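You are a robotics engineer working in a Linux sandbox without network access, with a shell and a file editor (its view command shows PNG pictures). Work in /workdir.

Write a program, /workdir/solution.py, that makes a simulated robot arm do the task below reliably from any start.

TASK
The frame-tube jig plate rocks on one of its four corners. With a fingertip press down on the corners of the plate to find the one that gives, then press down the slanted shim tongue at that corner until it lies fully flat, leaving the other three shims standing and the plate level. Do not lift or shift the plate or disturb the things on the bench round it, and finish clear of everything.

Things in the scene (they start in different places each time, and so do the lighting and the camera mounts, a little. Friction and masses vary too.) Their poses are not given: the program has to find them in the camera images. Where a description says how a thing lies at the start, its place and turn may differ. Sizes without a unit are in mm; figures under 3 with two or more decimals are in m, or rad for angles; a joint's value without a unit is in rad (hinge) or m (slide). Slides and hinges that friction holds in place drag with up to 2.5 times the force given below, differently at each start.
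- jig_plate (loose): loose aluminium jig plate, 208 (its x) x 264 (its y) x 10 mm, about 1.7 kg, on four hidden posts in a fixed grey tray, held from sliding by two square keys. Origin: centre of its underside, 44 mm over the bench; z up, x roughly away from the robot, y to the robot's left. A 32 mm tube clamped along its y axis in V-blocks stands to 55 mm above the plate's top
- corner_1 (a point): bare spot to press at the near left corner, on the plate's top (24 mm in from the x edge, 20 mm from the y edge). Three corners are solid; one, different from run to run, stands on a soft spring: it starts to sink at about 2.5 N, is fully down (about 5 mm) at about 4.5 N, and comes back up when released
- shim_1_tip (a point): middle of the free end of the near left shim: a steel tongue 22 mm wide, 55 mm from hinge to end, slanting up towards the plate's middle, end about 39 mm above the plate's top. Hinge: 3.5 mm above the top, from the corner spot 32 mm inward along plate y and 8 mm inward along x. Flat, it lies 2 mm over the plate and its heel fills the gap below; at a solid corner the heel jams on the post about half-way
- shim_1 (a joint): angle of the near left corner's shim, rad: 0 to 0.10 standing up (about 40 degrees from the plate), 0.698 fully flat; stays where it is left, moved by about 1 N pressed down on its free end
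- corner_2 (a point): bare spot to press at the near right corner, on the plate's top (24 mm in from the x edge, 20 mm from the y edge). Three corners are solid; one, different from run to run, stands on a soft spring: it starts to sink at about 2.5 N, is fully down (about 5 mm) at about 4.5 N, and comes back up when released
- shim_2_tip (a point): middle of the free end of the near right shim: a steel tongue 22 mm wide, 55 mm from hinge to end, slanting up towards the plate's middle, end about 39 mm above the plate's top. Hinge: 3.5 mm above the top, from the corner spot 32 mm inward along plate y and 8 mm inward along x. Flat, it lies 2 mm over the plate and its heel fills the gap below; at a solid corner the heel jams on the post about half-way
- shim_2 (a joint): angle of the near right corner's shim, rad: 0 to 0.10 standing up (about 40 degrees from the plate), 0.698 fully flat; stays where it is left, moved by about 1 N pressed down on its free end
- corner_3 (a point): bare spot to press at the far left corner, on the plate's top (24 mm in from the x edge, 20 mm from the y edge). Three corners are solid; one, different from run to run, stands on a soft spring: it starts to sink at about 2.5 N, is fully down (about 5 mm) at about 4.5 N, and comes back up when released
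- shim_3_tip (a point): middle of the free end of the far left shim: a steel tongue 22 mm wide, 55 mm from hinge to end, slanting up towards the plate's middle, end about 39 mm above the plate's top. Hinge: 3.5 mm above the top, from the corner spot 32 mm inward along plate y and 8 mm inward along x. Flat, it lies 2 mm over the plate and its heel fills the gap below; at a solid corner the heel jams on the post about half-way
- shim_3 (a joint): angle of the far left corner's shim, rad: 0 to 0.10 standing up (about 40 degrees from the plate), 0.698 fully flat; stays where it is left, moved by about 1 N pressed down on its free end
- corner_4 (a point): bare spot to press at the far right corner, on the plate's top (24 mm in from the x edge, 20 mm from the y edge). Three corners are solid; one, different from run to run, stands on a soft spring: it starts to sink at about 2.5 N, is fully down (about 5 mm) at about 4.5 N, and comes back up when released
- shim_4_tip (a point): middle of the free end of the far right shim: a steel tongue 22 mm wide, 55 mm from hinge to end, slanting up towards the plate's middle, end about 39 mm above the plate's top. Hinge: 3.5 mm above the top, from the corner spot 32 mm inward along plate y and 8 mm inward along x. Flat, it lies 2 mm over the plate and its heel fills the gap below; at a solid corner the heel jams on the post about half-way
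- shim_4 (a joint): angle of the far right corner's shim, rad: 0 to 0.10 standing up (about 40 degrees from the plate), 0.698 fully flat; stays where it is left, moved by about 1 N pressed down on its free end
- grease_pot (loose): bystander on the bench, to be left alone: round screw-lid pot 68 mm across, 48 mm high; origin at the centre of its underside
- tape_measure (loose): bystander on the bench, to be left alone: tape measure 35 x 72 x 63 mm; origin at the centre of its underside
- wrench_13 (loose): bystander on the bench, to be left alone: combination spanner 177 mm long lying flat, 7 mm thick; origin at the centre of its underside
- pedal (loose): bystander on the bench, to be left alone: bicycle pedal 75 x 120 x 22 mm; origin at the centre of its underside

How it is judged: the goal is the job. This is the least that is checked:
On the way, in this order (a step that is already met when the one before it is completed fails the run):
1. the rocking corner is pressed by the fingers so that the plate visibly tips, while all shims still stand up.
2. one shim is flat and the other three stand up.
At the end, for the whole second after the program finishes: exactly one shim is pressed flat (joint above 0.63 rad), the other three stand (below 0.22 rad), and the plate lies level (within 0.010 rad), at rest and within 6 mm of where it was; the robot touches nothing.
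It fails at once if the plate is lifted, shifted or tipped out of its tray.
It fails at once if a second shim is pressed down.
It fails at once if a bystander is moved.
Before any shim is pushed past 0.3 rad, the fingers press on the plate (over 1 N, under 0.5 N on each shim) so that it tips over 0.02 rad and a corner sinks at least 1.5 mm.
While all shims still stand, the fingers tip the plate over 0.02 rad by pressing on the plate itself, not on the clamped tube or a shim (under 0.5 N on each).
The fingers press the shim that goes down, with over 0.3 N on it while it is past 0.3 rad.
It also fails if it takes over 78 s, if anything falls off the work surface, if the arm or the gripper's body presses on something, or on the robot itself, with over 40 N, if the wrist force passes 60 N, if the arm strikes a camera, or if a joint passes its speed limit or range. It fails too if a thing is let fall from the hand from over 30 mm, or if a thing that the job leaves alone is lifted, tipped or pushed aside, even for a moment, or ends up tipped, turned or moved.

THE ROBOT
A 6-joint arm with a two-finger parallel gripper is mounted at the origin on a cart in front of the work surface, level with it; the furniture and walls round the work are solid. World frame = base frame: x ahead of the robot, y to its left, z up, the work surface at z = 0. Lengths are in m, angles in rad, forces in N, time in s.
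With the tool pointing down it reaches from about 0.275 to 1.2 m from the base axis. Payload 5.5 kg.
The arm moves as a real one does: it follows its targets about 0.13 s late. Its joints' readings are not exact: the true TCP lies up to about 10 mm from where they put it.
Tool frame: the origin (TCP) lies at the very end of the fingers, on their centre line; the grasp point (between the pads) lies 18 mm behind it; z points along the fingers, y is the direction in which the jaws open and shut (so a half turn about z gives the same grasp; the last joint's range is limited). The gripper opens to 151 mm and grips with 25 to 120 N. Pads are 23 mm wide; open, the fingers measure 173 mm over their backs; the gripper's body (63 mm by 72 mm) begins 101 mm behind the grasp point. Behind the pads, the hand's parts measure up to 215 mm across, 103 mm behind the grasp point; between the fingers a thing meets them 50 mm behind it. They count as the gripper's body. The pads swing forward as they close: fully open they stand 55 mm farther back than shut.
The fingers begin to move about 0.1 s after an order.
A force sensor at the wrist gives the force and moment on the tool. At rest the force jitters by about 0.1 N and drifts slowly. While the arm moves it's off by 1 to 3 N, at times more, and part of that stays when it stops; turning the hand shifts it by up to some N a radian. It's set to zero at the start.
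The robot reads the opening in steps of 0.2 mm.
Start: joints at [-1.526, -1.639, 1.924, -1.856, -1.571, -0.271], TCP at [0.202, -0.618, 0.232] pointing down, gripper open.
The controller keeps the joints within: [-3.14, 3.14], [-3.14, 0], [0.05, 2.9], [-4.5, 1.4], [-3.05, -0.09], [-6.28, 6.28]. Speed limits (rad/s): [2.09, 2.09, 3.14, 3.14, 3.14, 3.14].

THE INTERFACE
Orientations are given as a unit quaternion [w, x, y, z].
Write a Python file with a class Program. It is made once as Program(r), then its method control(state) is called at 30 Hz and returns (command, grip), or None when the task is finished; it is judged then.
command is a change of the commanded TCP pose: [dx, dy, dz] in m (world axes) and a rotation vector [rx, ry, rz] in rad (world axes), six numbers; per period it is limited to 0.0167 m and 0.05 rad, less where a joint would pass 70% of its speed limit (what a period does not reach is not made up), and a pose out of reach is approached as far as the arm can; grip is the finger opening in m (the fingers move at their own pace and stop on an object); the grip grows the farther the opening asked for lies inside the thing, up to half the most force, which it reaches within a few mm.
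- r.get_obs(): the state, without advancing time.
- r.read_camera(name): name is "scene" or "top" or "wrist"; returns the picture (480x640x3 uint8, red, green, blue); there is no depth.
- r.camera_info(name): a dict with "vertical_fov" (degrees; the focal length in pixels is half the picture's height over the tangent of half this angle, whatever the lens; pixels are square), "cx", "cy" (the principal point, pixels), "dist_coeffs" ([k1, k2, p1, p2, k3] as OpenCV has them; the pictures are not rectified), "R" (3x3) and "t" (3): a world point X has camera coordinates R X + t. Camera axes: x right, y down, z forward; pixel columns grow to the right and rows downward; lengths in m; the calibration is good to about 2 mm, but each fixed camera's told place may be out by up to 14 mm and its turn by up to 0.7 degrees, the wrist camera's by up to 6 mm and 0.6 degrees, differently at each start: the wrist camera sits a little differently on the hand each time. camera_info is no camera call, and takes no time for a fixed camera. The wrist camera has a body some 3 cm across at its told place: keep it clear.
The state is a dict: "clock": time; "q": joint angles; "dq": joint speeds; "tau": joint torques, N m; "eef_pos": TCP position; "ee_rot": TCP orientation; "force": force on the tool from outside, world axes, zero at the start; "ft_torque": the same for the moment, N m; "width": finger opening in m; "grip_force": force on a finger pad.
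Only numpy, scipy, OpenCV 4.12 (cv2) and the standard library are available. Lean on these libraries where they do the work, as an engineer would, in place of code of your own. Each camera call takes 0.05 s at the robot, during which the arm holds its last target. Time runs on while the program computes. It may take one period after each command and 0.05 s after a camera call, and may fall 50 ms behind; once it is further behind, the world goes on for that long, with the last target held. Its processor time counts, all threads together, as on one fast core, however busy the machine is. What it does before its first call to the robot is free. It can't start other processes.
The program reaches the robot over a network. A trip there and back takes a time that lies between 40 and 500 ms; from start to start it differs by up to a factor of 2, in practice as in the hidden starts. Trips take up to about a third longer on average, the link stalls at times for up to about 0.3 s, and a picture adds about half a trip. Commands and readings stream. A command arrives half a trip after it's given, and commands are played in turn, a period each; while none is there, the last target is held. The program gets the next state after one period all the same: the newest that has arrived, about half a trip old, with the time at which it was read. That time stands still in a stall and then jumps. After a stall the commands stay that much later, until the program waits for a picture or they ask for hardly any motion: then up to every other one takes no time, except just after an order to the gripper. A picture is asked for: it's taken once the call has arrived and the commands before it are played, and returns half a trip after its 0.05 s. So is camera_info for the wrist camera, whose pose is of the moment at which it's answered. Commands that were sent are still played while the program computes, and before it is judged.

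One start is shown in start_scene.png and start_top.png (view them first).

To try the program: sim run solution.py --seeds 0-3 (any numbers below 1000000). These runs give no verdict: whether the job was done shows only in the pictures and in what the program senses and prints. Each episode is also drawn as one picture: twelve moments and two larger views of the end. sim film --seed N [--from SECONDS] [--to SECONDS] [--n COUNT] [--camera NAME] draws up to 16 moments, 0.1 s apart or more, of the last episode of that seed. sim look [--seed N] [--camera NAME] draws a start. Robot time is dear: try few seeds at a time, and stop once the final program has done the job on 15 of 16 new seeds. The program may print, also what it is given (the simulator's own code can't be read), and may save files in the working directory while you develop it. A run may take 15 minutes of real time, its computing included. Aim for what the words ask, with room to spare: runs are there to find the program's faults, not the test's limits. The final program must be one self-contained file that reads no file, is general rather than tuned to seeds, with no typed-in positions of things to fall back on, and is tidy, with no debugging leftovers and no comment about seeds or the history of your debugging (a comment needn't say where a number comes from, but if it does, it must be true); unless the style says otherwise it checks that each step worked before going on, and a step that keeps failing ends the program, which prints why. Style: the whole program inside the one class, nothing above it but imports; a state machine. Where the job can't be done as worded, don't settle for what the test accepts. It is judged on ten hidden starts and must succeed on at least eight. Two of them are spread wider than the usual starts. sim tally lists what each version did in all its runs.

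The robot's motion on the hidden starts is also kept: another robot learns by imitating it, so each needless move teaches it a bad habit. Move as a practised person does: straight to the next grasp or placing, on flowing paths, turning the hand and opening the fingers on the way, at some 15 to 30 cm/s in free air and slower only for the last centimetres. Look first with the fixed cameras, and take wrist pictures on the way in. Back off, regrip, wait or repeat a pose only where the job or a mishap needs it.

View /workdir/start_scene.png

View /workdir/start_top.png

```bash
cd /workdir; ls -la; sim --help; sim run --help; sim look --help; sim film --help; python3 -V; nproc
```

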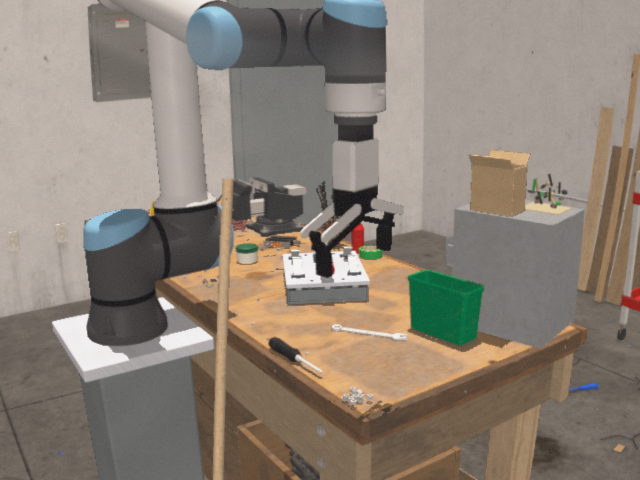

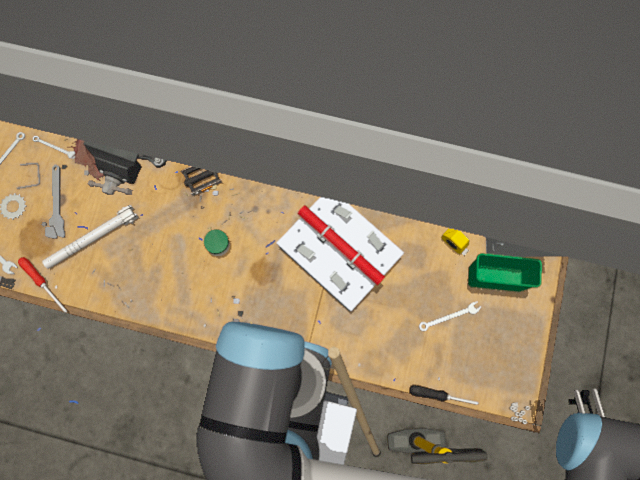

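```text
total 948
drwxr-xr-x  3 agent agent   4096 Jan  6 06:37 .
drwxr-xr-x 23 root  root    4096 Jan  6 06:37 ..
drwxr-xr-x  2 agent agent   4096 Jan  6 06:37 pics
-rw-r--r--  1 agent agent 443938 Jan  1  1970 start_scene.png
-rw-r--r--  1 agent agent 510865 Jan  1  1970 start_top.png
usage: sim [-h] {run,look,film,tally} ...

positional arguments:
  {run,look,film,tally}

options:
  -h, --help            show this help message and exit
usage: sim run [-h] [--seeds SEEDS] [--film] program

positional arguments:
  program

options:
  -h, --help     show this help message and exit
  --seeds SEEDS
  --film
usage: sim look [-h] [--seed SEED] [--camera CAMERA]

options:
  -h, --help       show this help message and exit
  --seed SEED
  --camera CAMERA
usage: sim film [-h] [--seed SEED] [--from START] [--to STOP] [--n N]
                [--camera CAMERA]

options:
  -h, --help       show this help message and exit
  --seed SEED
  --from START
  --to STOP
  --n N
  --camera CAMERA
Python 3.13.15
4
```

```bash
cd /workdir; for s in 0 1 2 3 4 5 6 7; do sim look --seed $s --camera top; done; sim look --seed 1 --camera wrist; sim look --seed 1; ls -la pics; python3 -c "import cv2,scipy,numpy;print(cv2.__version__,scipy.__version__,numpy.__version__)"; pip list 2>/dev/null
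```

```text
picture: /workdir/pics/look_1.png
picture: /workdir/pics/look_2.png
picture: /workdir/pics/look_3.png
picture: /workdir/pics/look_4.png
picture: /workdir/pics/look_5.png
picture: /workdir/pics/look_6.png
picture: /workdir/pics/look_7.png
picture: /workdir/pics/look_8.png
picture: /workdir/pics/look_9.png
picture: /workdir/pics/look_10.png
total 4788
drwxr-xr-x 2 agent agent   4096 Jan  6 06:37 .
drwxr-xr-x 3 agent agent   4096 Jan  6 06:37 ..
-rw-r--r-- 1 agent agent 509713 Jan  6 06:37 look_1.png
-rw-r--r-- 1 agent agent 447486 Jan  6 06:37 look_10.png
-rw-r--r-- 1 agent agent 498337 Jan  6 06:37 look_2.png
-rw-r--r-- 1 agent agent 514123 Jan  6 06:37 look_3.png
-rw-r--r-- 1 agent agent 500260 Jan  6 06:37 look_4.png
-rw-r--r-- 1 agent agent 501927 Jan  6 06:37 look_5.png
-rw-r--r-- 1 agent agent 518145 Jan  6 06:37 look_6.png
-rw-r--r-- 1 agent agent 514761 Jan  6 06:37 look_7.png
-rw-r--r-- 1 agent agent 506588 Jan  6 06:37 look_8.png
-rw-r--r-- 1 agent agent 362781 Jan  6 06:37 look_9.png
4.12.0 1.16.1 2.3.5
```

```bash
cd /workdir; python3 -c "
import cv2,numpy as np
im=[cv2.imread(f'pics/look_{i}.png') for i in range(1,11)]
print([i.shape for i in im])
cv2.imwrite('m.png',np.vstack([np.hstack(im[0:3]),np.hstack(im[3:6]),np.hstack([im[6],im[7],im[8]])]))"
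```

View /workdir/m.png

```text
[(480, 640, 3), (480, 640, 3), (480, 640, 3), (480, 640, 3), (480, 640, 3), (480, 640, 3), (480, 640, 3), (480, 640, 3), (480, 640, 3), (480, 640, 3)]
```

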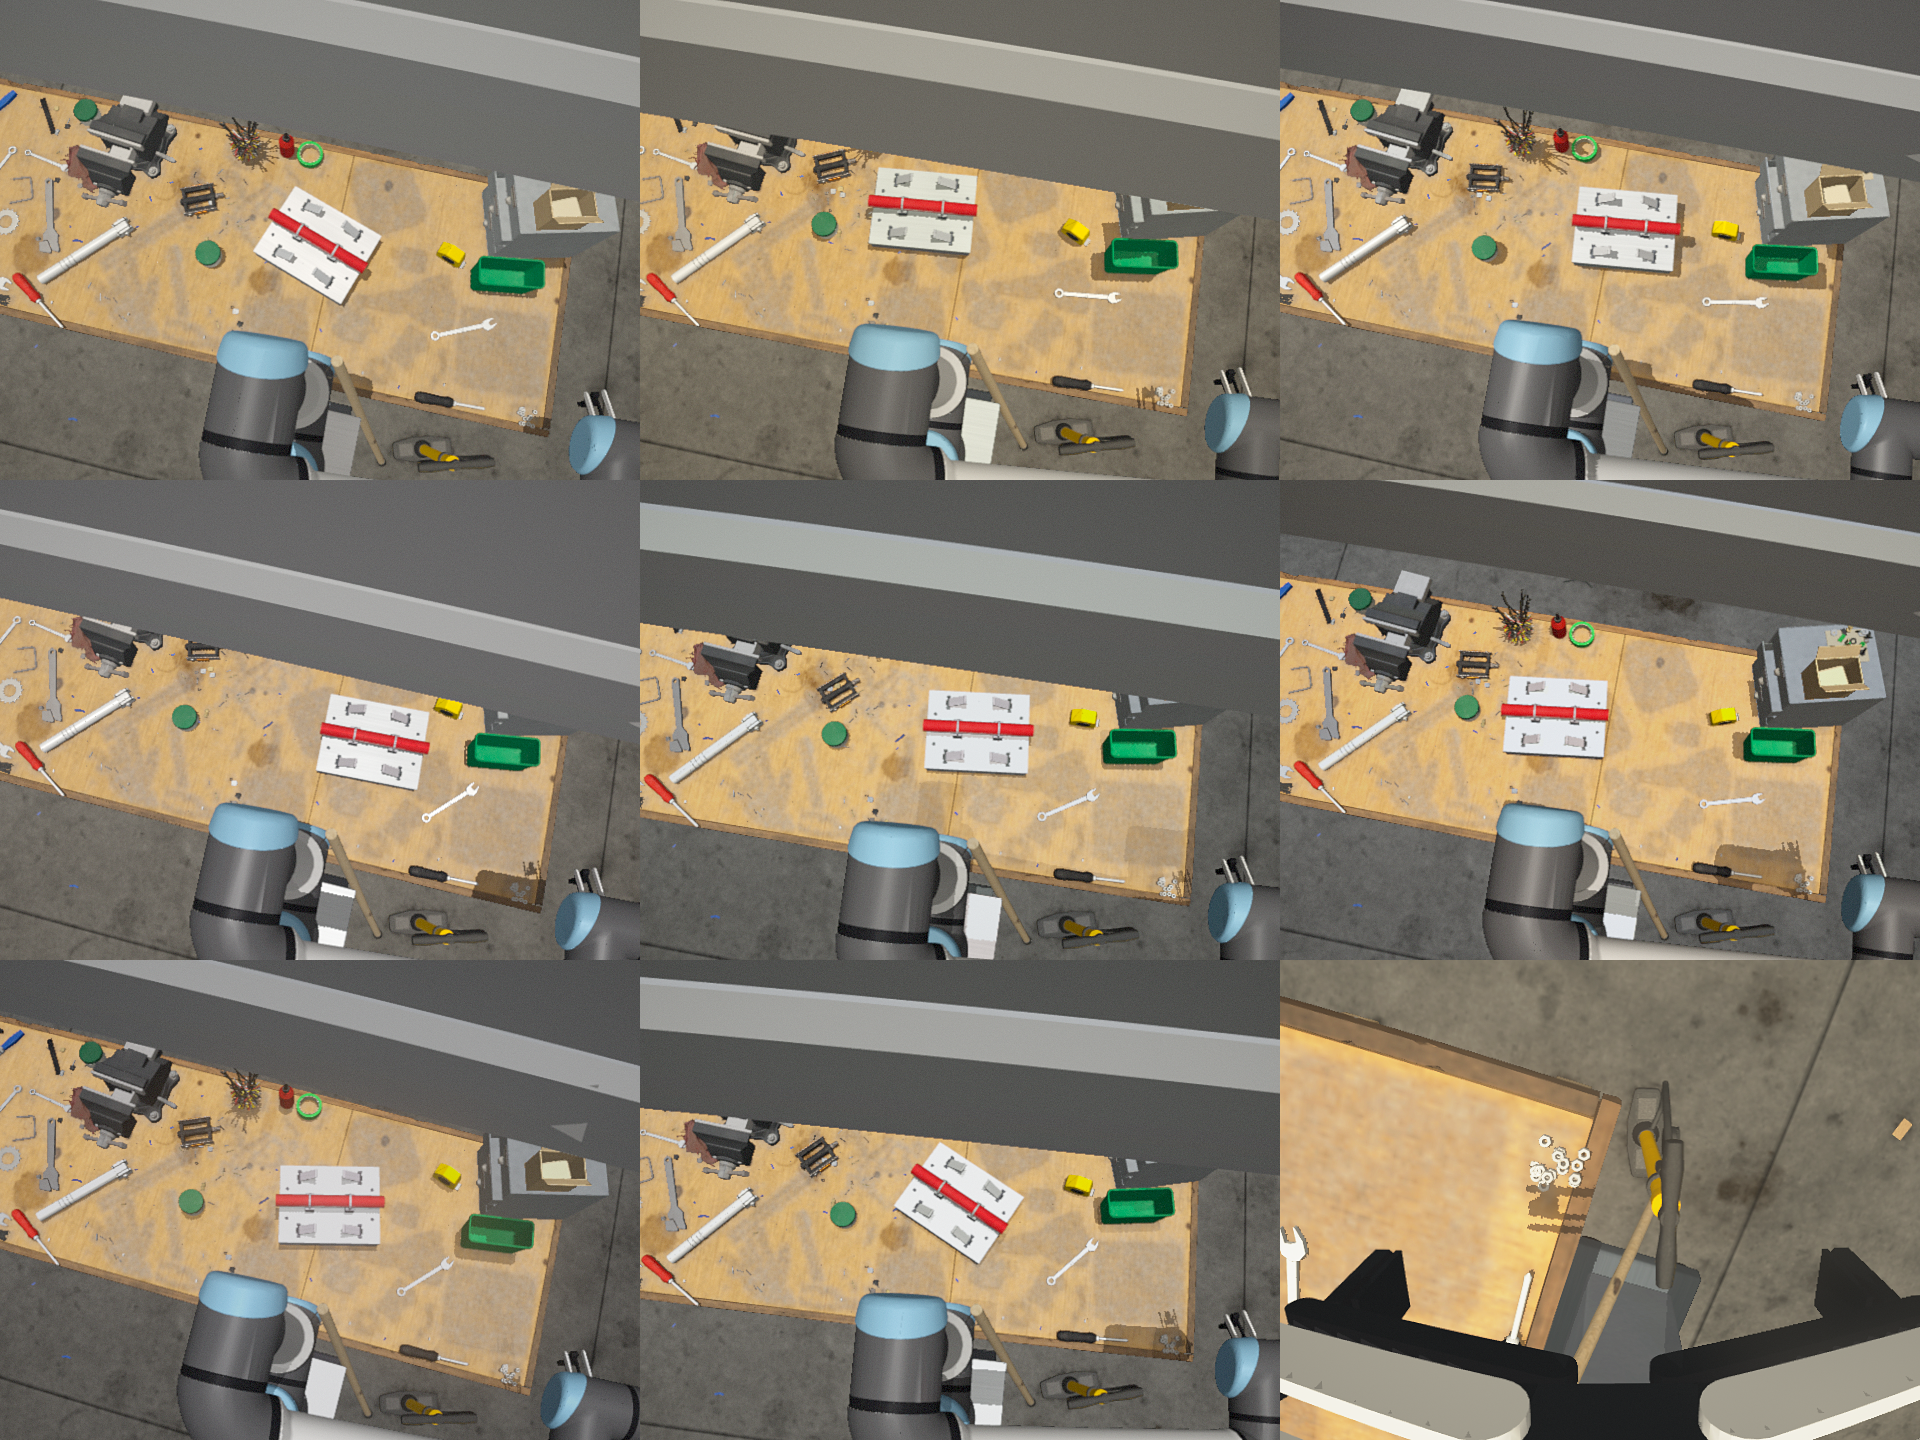

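```bash
cd /workdir; mkdir -p d; cat > p0.py <<'E'
import numpy as np, cv2, pickle
class Program:
    def __init__(s,r): s.r=r
    def control(s,st):
        np.set_printoptions(precision=4,suppress=True)
        print(st)
        o={}
        for c in ('top','scene','wrist'):
            i=s.r.camera_info(c); im=s.r.read_camera(c); o[c]=(i,im)
            print(c,i,-np.array(i['R']).T@np.array(i['t']), s.r.get_obs()['clock'])
        o['st']=st
        pickle.dump(o,open('d/p0.pkl','wb'))
        return None
E
sim run p0.py --seeds 0; python3 -c "
import cv2
a=cv2.imread('pics/look_1.png')[170:320,240:400];b=cv2.imread('pics/look_10.png')
cv2.imwrite('m.png',cv2.resize(a,None,fx=6,fy=6,interpolation=cv2.INTER_CUBIC))"
```

View /workdir/m.png

```text
seed 0: ran (2.09 s)
  peaks (forces smoothed over 0.04 s; joint_speed as a share of its limit): {'wrist_N': 0.04, 'joint_speed': 0.0}
  printed:
    {'clock': 0.0, 'q': array([-1.526 , -1.6387,  1.9242, -1.8563, -1.5708, -0.271 ]), 'dq': array([ 0.0009, -0.0003, -0.0014, -0.0008, -0.0013, -0.0001]), 'tau': array([  0.011 , -40.7499, -47.0328,  -4.4863,   0.0078,   0.0028]), 'eef_pos': array([ 0.2019, -0.6179,  0.232 ]), 'ee_rot': array([ 0.    ,  0.8095, -0.5871, -0.    ]), 'force': array([0., 0., 0.]), 'ft_torque': array([-0.    , -0.0005,  0.0003]), 'grip_force': 0.0, 'width': 0.150776}
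    top {'vertical_fov': 42.53281768185277, 'cx': 311.9967032483331, 'cy': 242.29121428689623, 'dist_coeffs': array([-0.0503,  0.    ,  0.    ,  0.    ,  0.    ]), 'R': array([[ 0.2058, -0.9786, -0.0001],
           [-0.9506, -0.1999, -0.2376],
           [ 0.2325,  0.049 , -0.9714]]), 't': array([-0.0617,  0.5593,  1.5282])} [ 0.1891 -0.0234  1.6174] 0.15
    scene {'vertical_fov': 40.41805677201376, 'cx': 311.79332017304074, 'cy': 252.46605926457403, 'dist_coeffs': array([-0.2306,  0.    ,  0.    ,  0.    ,  0.    ]), 'R': array([[ 0.8411, -0.5396, -0.0364],
           [-0.1781, -0.2128, -0.9607],
           [ 0.5107,  0.8146, -0.2751]]), 't': array([-0.4326,  0.189 ,  1.5172])} [-0.3772 -1.4291  0.5832] 0.3917
    wrist {'vertical_fov': 49.774323836875496, 'cx': 330.20233765638187, 'cy': 235.26399591554534, 'dist_coeffs': array([-0.1033,  0.    ,  0.    ,  0.    ,  0.    ]), 'R': array([[-0.9503, -0.3114, -0.0004],
           [-0.2957,  0.902 ,  0.3145],
           [-0.0976,  0.299 , -0.9493]]), 't': array([0.0043, 0.5534, 0.6639])} [ 0.2326 -0.6963  0.4562] 0.7167
1 run
```

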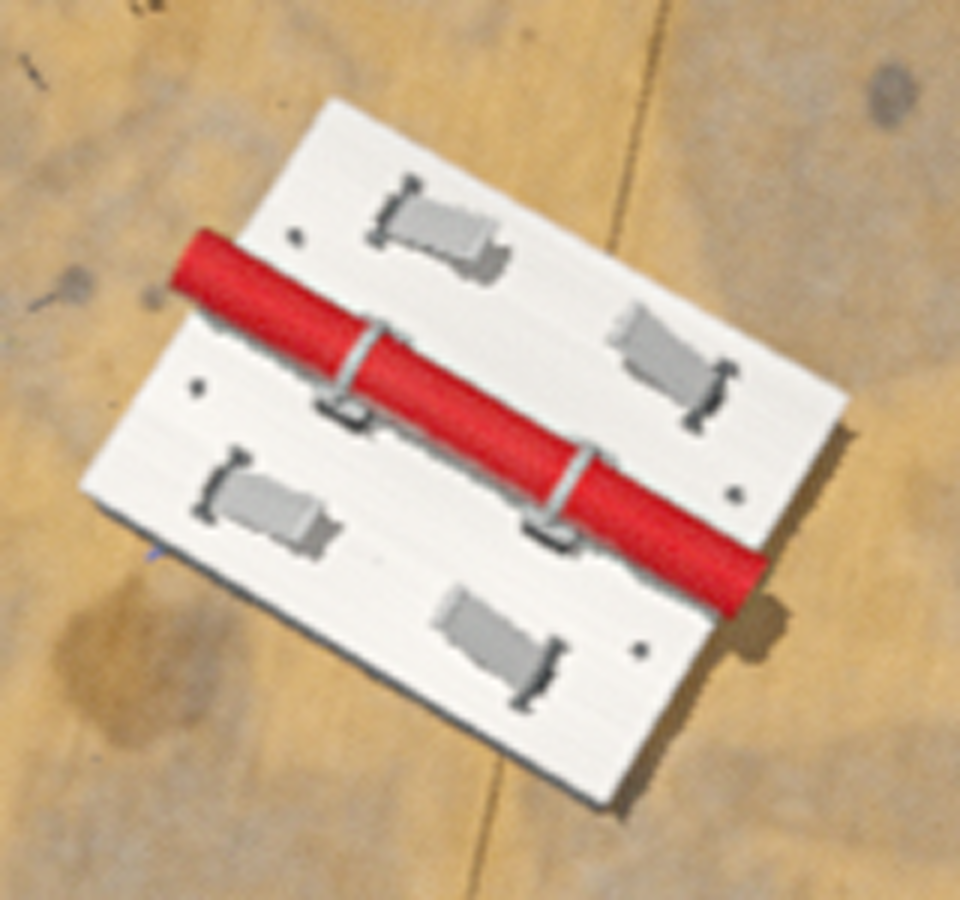

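```bash
cd /workdir; cat > v0.py <<'E'
import numpy as np, cv2, pickle,time
from scipy.spatial.transform import Rotation as Rot
np.set_printoptions(precision=4,suppress=True)
o=pickle.load(open('d/p0.pkl','rb'))
def K(i):
    f=240/np.tan(np.radians(i['vertical_fov'])/2); return np.array([[f,0,i['cx']],[0,f,i['cy']],[0,0,1]])
def ray(i,uv):
    p=cv2.undistortPoints(np.array([[uv]],float),K(i),i['dist_coeffs'])[0,0]
    return -i['R'].T@i['t'], i['R'].T@np.r_[p,1]
def tri(a,b):
    c1,d1=ray(o['top'][0],a);c2,d2=ray(o['scene'][0],b)
    s=np.linalg.lstsq(np.c_[d1,-d2],c2-c1,rcond=None)[0]; return c1+s[0]*d1,c2+s[1]*d2
cv2.imwrite('m.png',np.hstack([o[c][1][...,::-1] for c in('top','scene','wrist')]))
st=o['st'];Rt=Rot.from_quat(st['ee_rot'],scalar_first=True).as_matrix();i=o['wrist'][0]
print(i['R']@Rt, Rt.T@(-i['R'].T@i['t']-st['eef_pos']))
print(tri((338,360),(228,180)))
for k in range(1,9):
    im=cv2.imread(f'pics/look_{k}.png'); h=cv2.cvtColor(im,cv2.COLOR_BGR2HSV)
    p={1:(290,250),2:(280,240),3:(345,250),4:(370,285),5:(338,280),6:(275,255),7:(330,275),8:(305,265)}[k]
    print(im[p[1],p[0]],h[p[1],p[0]],h[300,250],h[30,300],h[100,400])
E
python3 v0.py
```

View /workdir/m.png

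```text
[[ 0.0009  1.      0.0004]
 [-0.9493  0.001  -0.3145]
 [-0.3145 -0.0001  0.9493]] [ 0.0841 -0.0048 -0.2242]
(array([ 0.2638, -0.0619,  0.338 ]), array([ 0.2587, -0.0596,  0.3376]))
[239 244 247] [ 19   8 247] [ 17  94 187] [ 23   6 167] [ 20  14 110]
[206 221 219] [ 34  17 221] [ 18  81 180] [ 19  26 107] [ 23  28 108]
[227 232 232] [ 30   5 232] [ 18  85 194] [ 30   9 169] [17 23 99]
[239 239 240] [  0   1 240] [ 17  80 187] [ 13  17 105] [160   8 102]
[231 229 227] [105   4 231] [ 18 114 210] [15 12 86] [ 60   6 173]
[236 233 228] [101   9 236] [ 18 108 213] [ 24  11 112] [38 13 81]
[218 216 217] [135   2 218] [ 17  72 183] [ 60   2 156] [ 0  0 84]
[234 235 233] [ 75   2 235] [ 15  74 189] [38 12 82] [ 40   5 164]
```

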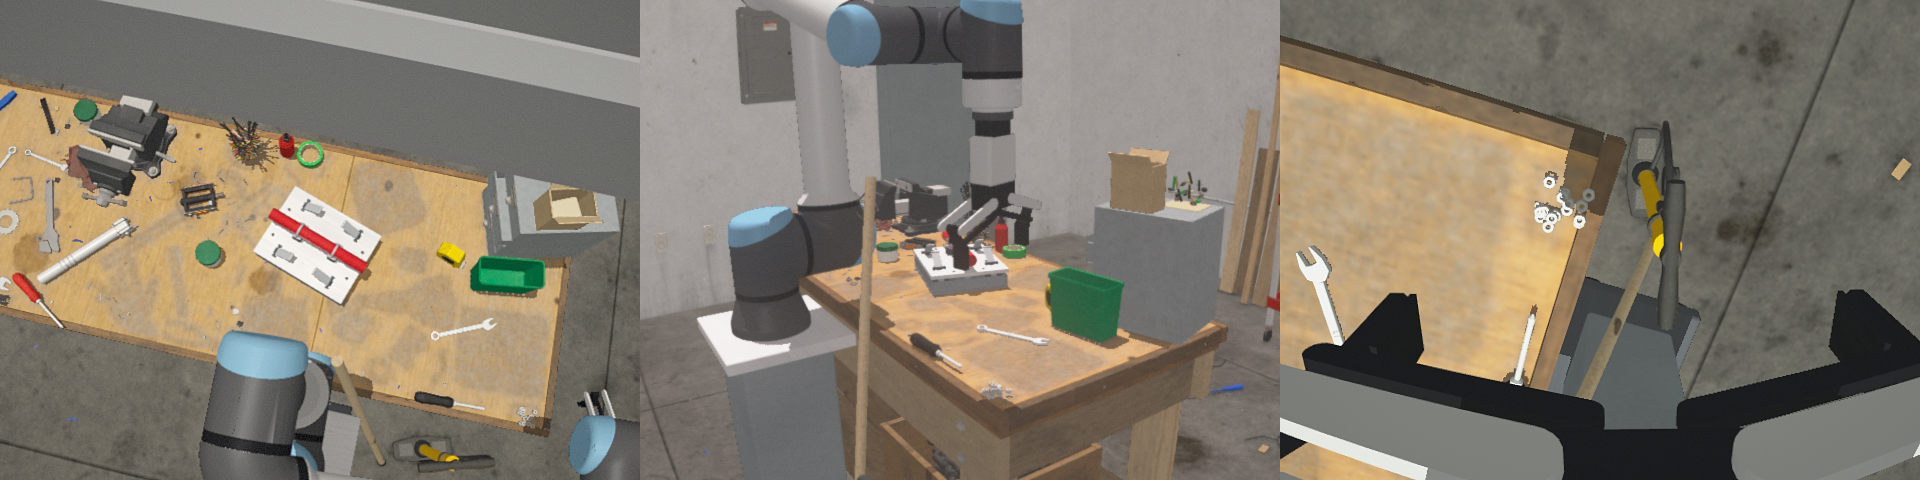

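```bash
cd /workdir; cat > p1.py <<'E'
import numpy as np, cv2, pickle, time
from scipy.spatial.transform import Rotation as Rot
class Program:
    def __init__(s,r):
        s.r=r; s.g=None
        s.T=[]
        ax=(np.arange(91)-45)*0.004
        X,Y=np.meshgrid(ax,ax,indexing='ij')
        for a in np.radians(np.arange(-75,76,3)):
            u=np.abs(np.cos(a)*X+np.sin(a)*Y); v=np.abs(-np.sin(a)*X+np.cos(a)*Y)
            ins=(u<.104)&(v<.132); ring=(u<.120)&(v<.148)&~ins; tube=(u<.016)&(v<.14)
            s.T.append((a,((ins&~tube)*1.-ring).astype('f4'),tube.astype('f4')))
    def K(s,i):
        f=240/np.tan(np.radians(i['vertical_fov'])/2); return np.array([[f,0,i['cx']],[0,f,i['cy']],[0,0,1]])
    def proj(s,i,P):
        c=P@i['R'].T+i['t']; n=c[...,:2]/c[...,2:]
        n=n*(1+i['dist_coeffs'][0]*(n**2).sum(-1,keepdims=True))
        return n*s.K(i)[0,0]+[i['cx'],i['cy']]
    def coarse(s,i,im):
        xs=np.arange(.15,1.1,.004);ys=np.arange(-.55,.55,.004)
        X,Y=np.meshgrid(xs,ys,indexing='ij')
        h=cv2.cvtColor(im,cv2.COLOR_RGB2HSV)
        W=((h[...,1]<45)&(h[...,2]>185)).astype('f4'); Rd=(((h[...,0]<6)|(h[...,0]>172))&(h[...,1]>140)&(h[...,2]>90)).astype('f4')
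        def w(m,z):
            uv=s.proj(i,np.dstack([X,Y,X*0+z])).astype('f4'); return cv2.remap(m,uv,None,cv2.INTER_LINEAR)
        W=w(W,.054);Rd=w(Rd,.095); best=(0,)
        for a,t1,t2 in s.T:
            m=cv2.matchTemplate(W,t1,cv2.TM_CCORR)+cv2.matchTemplate(Rd,t2,cv2.TM_CCORR)
            _,v,_,l=cv2.minMaxLoc(m)
            if v>best[0]: best=(v,xs[l[1]+45],ys[l[0]+45],a)
        return best
    def control(s,st):
        s.st=st
        if s.g is None: s.g=s.run()
        return next(s.g,None)
    def move(s,p,R,T):
        p0=s.p.copy();R0=s.R;rv=(R*R0.inv()).as_rotvec();n=int(T*30)
        for k in range(1,n+1):
            u=k/n;u=u*u*(3-2*u)
            q=p0+(p-p0)*u;Q=Rot.from_rotvec(rv*u)*R0
            c=np.r_[q-s.p,(Q*s.R.inv()).as_rotvec()];s.p=q;s.R=Q
            s.log.append((s.p.copy(),s.st))
            yield c,0.
    def pic(s,n):
        for k in range(8): yield np.zeros(6),0.
        im=s.r.read_camera('wrist'); yield np.zeros(6),0.
        s.o[n]=(s.r.camera_info('wrist'),im,s.st,s.r.get_obs())
    def run(s):
        s.o={};s.log=[];r=s.r
        s.p=s.st['eef_pos'].copy();s.R=Rot.from_quat(s.st['ee_rot'],scalar_first=True)
        i=r.camera_info('top');im=r.read_camera('top');s.o['top']=(i,im)
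        s.o['w0']=(r.camera_info('wrist'),r.read_camera('wrist'),s.st,s.st)
        t=time.process_time();b=s.coarse(i,im);print(b,time.process_time()-t)
        s.o['b']=b
        Rz=Rot.from_euler('z',b[3]);c=np.array([b[1],b[2],.054])
        R=Rz*Rot.from_euler('x',np.pi)
        yield from s.move(c+Rz.apply([-.08,-.04,.17]),R,3.2)
        yield from s.pic('w1')
        yield from s.move(c+Rz.apply([-.08,-.112,.08]),R,1.2)
        yield from s.pic('w2')
        s.o['log']=s.log
        pickle.dump(s.o,open('d/p1_%d.pkl'%(i['cx']*1000),'wb')); print(int(i['cx']*1000))
E
sim run p1.py --seeds 0-2; ls d pics
```

```text
seed 0: ran (7.62 s)
  peaks (forces smoothed over 0.04 s; joint_speed as a share of its limit): {'wrist_N': 0.71, 'joint_speed': 0.34}
  printed:
    (2808.51513671875, np.float64(0.5660000000000004), np.float64(0.04200000000000048), np.float64(-0.3665191429188092)) 0.13615109899999994
    311996
seed 1: ran (7.56 s)
  peaks (forces smoothed over 0.04 s; joint_speed as a share of its limit): {'wrist_N': 0.78, 'joint_speed': 0.39}
  printed:
    (2666.6923828125, np.float64(0.5940000000000004), np.float64(0.14200000000000057), np.float64(0.10471975511965978)) 0.14387763599999998
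    311996
seed 2: ran (7.4 s)
  peaks (forces smoothed over 0.04 s; joint_speed as a share of its limit): {'wrist_N': 1.56, 'joint_speed': 0.27}
  printed:
    (2687.3984375, np.float64(0.6060000000000004), np.float64(-0.029999999999999583), np.float64(0.10471975511965978)) 0.14265052900000003
    311996
seed 0 drawn, picture: /workdir/pics/film_4_0.png
seed 1 drawn, picture: /workdir/pics/film_4_1.png
seed 2 drawn, picture: /workdir/pics/film_4_2.png
3 run
d:
p0.pkl
p1_311996.pkl

pics:
film_4_0.png
film_4_1.png
film_4_2.png
look_1.png
look_10.png
look_2.png
look_3.png
look_4.png
look_5.png
look_6.png
look_7.png
look_8.png
look_9.png
```

```bash
cd /workdir; python3 -c "
import pickle,cv2,numpy as np
from scipy.spatial.transform import Rotation as Rot
np.set_printoptions(precision=4,suppress=True)
o=pickle.load(open('d/p1_311996.pkl','rb'))
cv2.imwrite('m.png',cv2.resize(np.hstack([o[c][1][...,::-1] for c in('w1','w2')]),None,fx=1.5,fy=1.5))
for k in ('w0','w1','w2'):
  i,_,st,s2=o[k];Rt=Rot.from_quat(s2['ee_rot'],scalar_first=True).as_matrix()
  print(i['R']@Rt, Rt.T@(-i['R'].T@i['t']-s2['eef_pos']),st['eef_pos'],s2['eef_pos'],st['clock'],s2['clock'],st['width'])
for p,st in o['log'][::4]: print(st['clock'],p,st['eef_pos']-p,st['force'],st['width'])
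"
```

View /workdir/m.png

View /workdir/pics/film_4_2.png

```text
[[ 0.0009  1.      0.0004]
 [-0.9493  0.001  -0.3145]
 [-0.3145 -0.0001  0.9493]] [ 0.0841 -0.0048 -0.2242] [ 0.2019 -0.6179  0.232 ] [ 0.2019 -0.6179  0.232 ] 0.0 0.0 0.150776
[[ 0.0009  1.      0.0004]
 [-0.9493  0.001  -0.3145]
 [-0.3145 -0.0001  0.9493]] [ 0.0841 -0.0048 -0.2242] [ 0.5306 -0.0782  0.224 ] [ 0.5306 -0.0781  0.224 ] 4.15 4.2417 0.0
[[ 0.0009  1.      0.0004]
 [-0.9493  0.001  -0.3145]
 [-0.3145 -0.0001  0.9493]] [ 0.0841 -0.0048 -0.2242] [ 0.5381 -0.1497  0.134 ] [ 0.5381 -0.1497  0.134 ] 5.95 6.05 0.0
0.0 [ 0.202  -0.6177  0.232 ] [-0.0001 -0.0002  0.    ] [0. 0. 0.] 0.150776
0.6 [ 0.2045 -0.6136  0.2319] [-0.0026 -0.0042  0.0001] [ 0.0545 -0.1723 -0.2718] 0.150776
0.7333 [ 0.21   -0.6045  0.2318] [-0.0076 -0.0124  0.0002] [-0.2548 -0.7876 -0.0747] 0.14269199999999999
0.875 [ 0.2183 -0.5909  0.2316] [-0.0127 -0.0208  0.0003] [ 0.3629 -0.9134  0.1973] 0.12295199999999999
0.9917 [ 0.2291 -0.5731  0.2313] [-0.0184 -0.0302  0.0004] [ 0.1151 -0.2885  0.3543] 0.10170799999999999
1.1333 [ 0.2422 -0.5517  0.231 ] [-0.0228 -0.0375  0.0005] [-0.1461 -1.4726  0.4626] 0.07519999999999999
1.2667 [ 0.2571 -0.5271  0.2307] [-0.0268 -0.0442  0.0007] [-1.1087 -0.9481 -0.3088] 0.053767999999999996
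1.4 [ 0.2737 -0.4999  0.2303] [-0.0302 -0.0499  0.0008] [ 0.4748 -1.1994 -1.167 ] 0.032524
1.5333 [ 0.2917 -0.4704  0.2298] [-0.0331 -0.0547  0.0009] [ 0.2323 -0.0165 -1.5228] 0.011092
1.675 [ 0.3107 -0.4391  0.2294] [-0.0343 -0.0568  0.0009] [ 0.0916 -0.1099 -0.2014] 0.0
1.8 [ 0.3305 -0.4066  0.2289] [-0.0372 -0.0616  0.001 ] [-0.2808 -0.1807 -0.1259] -0.0
1.9333 [ 0.3509 -0.3733  0.2284] [-0.0384 -0.0636  0.001 ] [-1.4815 -0.1721 -0.2046] 0.0
2.0667 [ 0.3714 -0.3396  0.2279] [-0.039  -0.0649  0.0011] [ 0.6901 -0.5454 -0.7344] 0.0
2.2 [ 0.3918 -0.306   0.2274] [-0.0392 -0.0651  0.001 ] [-0.2947  0.9382 -0.7674] 0.0
2.3333 [ 0.4119 -0.273   0.2269] [-0.0388 -0.0645  0.001 ] [ 0.4497  0.5665 -0.4439] 0.0
2.475 [ 0.4314 -0.2411  0.2264] [-0.0366 -0.0609  0.0009] [-0.7013 -0.2116 -0.3204] 0.0
2.6083 [ 0.4499 -0.2106  0.226 ] [-0.0351 -0.0585  0.0009] [-0.1149  0.811  -0.2716] -0.0
2.7417 [ 0.4672 -0.1822  0.2255] [-0.0332 -0.0552  0.0009] [ 0.5163  1.2705 -0.9018] 0.0
2.8667 [ 0.4831 -0.1562  0.2252] [-0.0318 -0.0529  0.0008] [-0.595   0.8506  0.2036] -0.0
3.0083 [ 0.4971 -0.1332  0.2248] [-0.0277 -0.046   0.0007] [-0.3477  0.2078 -0.0551] -0.0
3.1417 [ 0.509  -0.1136  0.2245] [-0.0241 -0.04    0.0006] [ 0.1673 -0.0565  0.161 ] -0.0
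3.2667 [ 0.5187 -0.0978  0.2243] [-0.0208 -0.0345  0.0005] [-0.1867  0.3362 -0.1197] -0.0
3.4083 [ 0.5256 -0.0863  0.2241] [-0.0154 -0.0255  0.0004] [-0.1443  1.186   0.4446] -0.0
3.525 [ 0.5297 -0.0797  0.224 ] [-0.0113 -0.0186  0.0003] [0.6252 0.9039 0.2639] 0.0
4.15 [ 0.5306 -0.0783  0.2238] [-0.      0.0002  0.0002] [-0.0703  0.4917  0.246 ] 0.0
4.3583 [ 0.531  -0.0819  0.2193] [-0.0004  0.0038  0.0047] [0.0379 0.2604 0.2345] 0.0
4.5083 [ 0.5318 -0.0893  0.2099] [-0.001   0.0104  0.0133] [-0.5329  1.1759  0.9131] -0.0
4.625 [ 0.5329 -0.0994  0.1973] [-0.0017  0.0173  0.0219] [-0.1774  0.5158  0.6858] -0.0
4.7333 [ 0.5341 -0.111   0.1827] [-0.0023  0.0233  0.0294] [0.6323 0.7781 1.2154] 0.0
4.9083 [ 0.5353 -0.1228  0.1679] [-0.0026  0.0236  0.0295] [-0.2882 -0.7482 -1.7766] 0.0
5.0333 [ 0.5365 -0.1338  0.1541] [-0.0033  0.0311  0.0391] [-0.7712  1.7682  0.6774] -0.0
5.175 [ 0.5374 -0.1427  0.1429] [-0.003   0.0305  0.0386] [-0.2553  0.49   -0.1233] -0.0
5.3167 [ 0.538  -0.1483  0.1358] [-0.0024  0.0241  0.0303] [ 0.2565  0.7137 -0.9181] 0.0
```

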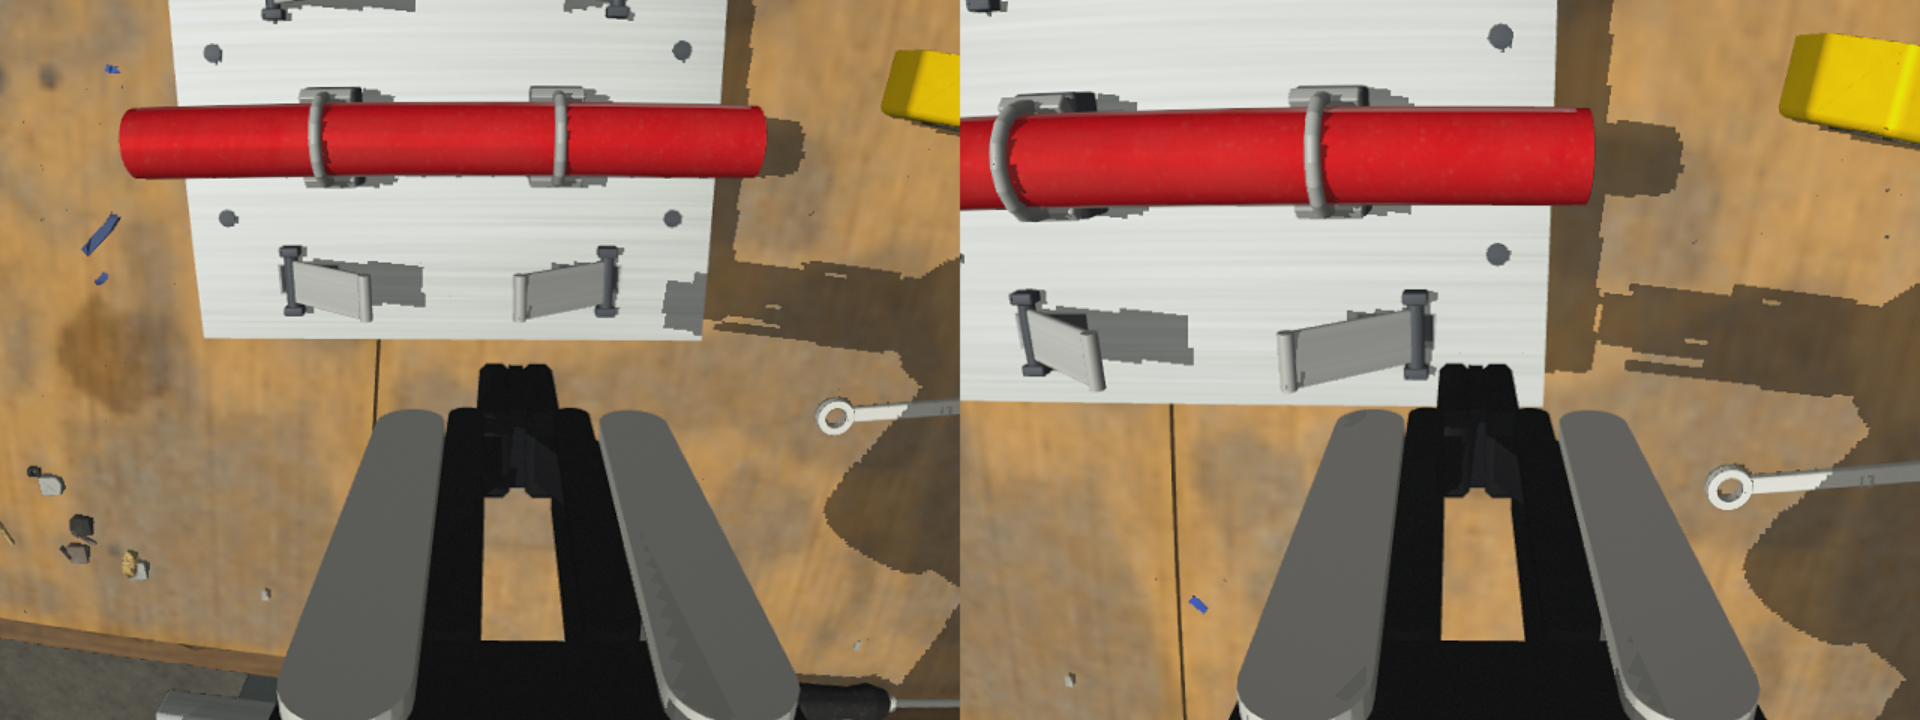

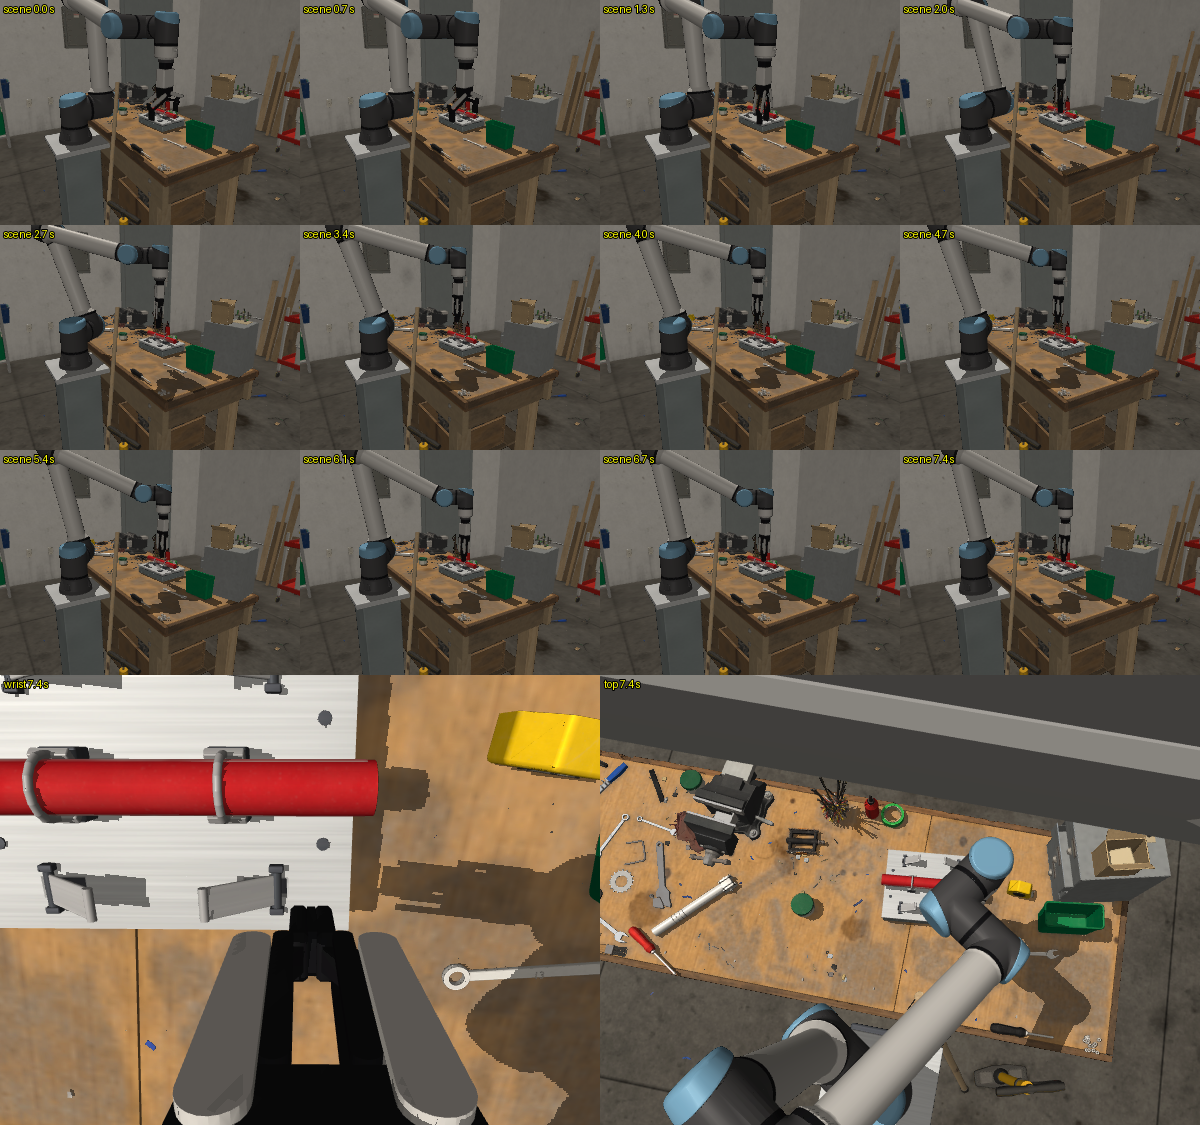

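```bash
cd /workdir; python3 -c "
import pickle,cv2,numpy as np
o=pickle.load(open('d/p1_311996.pkl','rb'))
im=o['w1'][1]
a=(np.clip((im[225:345,280:410]/255.)**.45,0,1)*255).astype('u1')
cv2.imwrite('m.png',cv2.resize(a[...,::-1],None,fx=8,fy=8,interpolation=cv2.INTER_NEAREST))
print(im[238:250,335],im[255,314:326],im[100,470:485],im[215,455],im[300,400],im[300,330])
i=o['w1'][0];st=o['w1'][3]
from scipy.spatial.transform import Rotation as Rot
Rt=Rot.from_quat(st['ee_rot'],scalar_first=True).as_matrix()
for p in ([0,0,0],[.0115,0,0],[.0115,.011,0],[.0115,0,-.036]):
  c=i['R']@(st['eef_pos']+Rt@p)+i['t'];print(p,c,c[:2]/c[2]*517.3+[i['cx'],i['cy']])
"
```

View /workdir/m.png

```text
[[182 142  90]
 [183 143  92]
 [185 145  94]
 [181 144  96]
 [144 114  79]
 [ 46  39  29]
 [  7  12  12]
 [ 13  15  17]
 [ 18  20  18]
 [ 16  16  17]
 [ 17  17  18]
 [ 17  18  18]] [[175 139  93]
 [174 138  92]
 [173 138  94]
 [175 140  96]
 [155 125  86]
 [ 44  38  32]
 [ 15  17  19]
 [ 19  21  20]
 [ 21  19  22]
 [ 19  20  19]
 [ 18  19  21]
 [ 18  20  18]] [[188  35  35]
 [186  35  36]
 [186  36  38]
 [186  34  36]
 [187  34  36]
 [188  33  34]
 [189  33  34]
 [188  34  35]
 [187  32  35]
 [187  31  35]
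 [187  31  34]
 [187  31  32]
 [188  33  34]
 [189  33  33]
 [187  32  35]] [109 113 108] [51 52 49] [17 18 17]
[0, 0, 0] [0.00481679 0.00934927 0.23923748] [340.61761982 255.47980683]
[0.0115, 0, 0] [ 0.00482712 -0.00156725  0.23562095] [340.80017135 231.82312875]
[0.0115, 0.011, 0] [ 0.01582712 -0.00155645  0.23561976] [364.95056497 231.84684169]
[0.0115, 0, -0.036] [0.00481229 0.00975405 0.20144746] [342.55988935 260.31157973]
```

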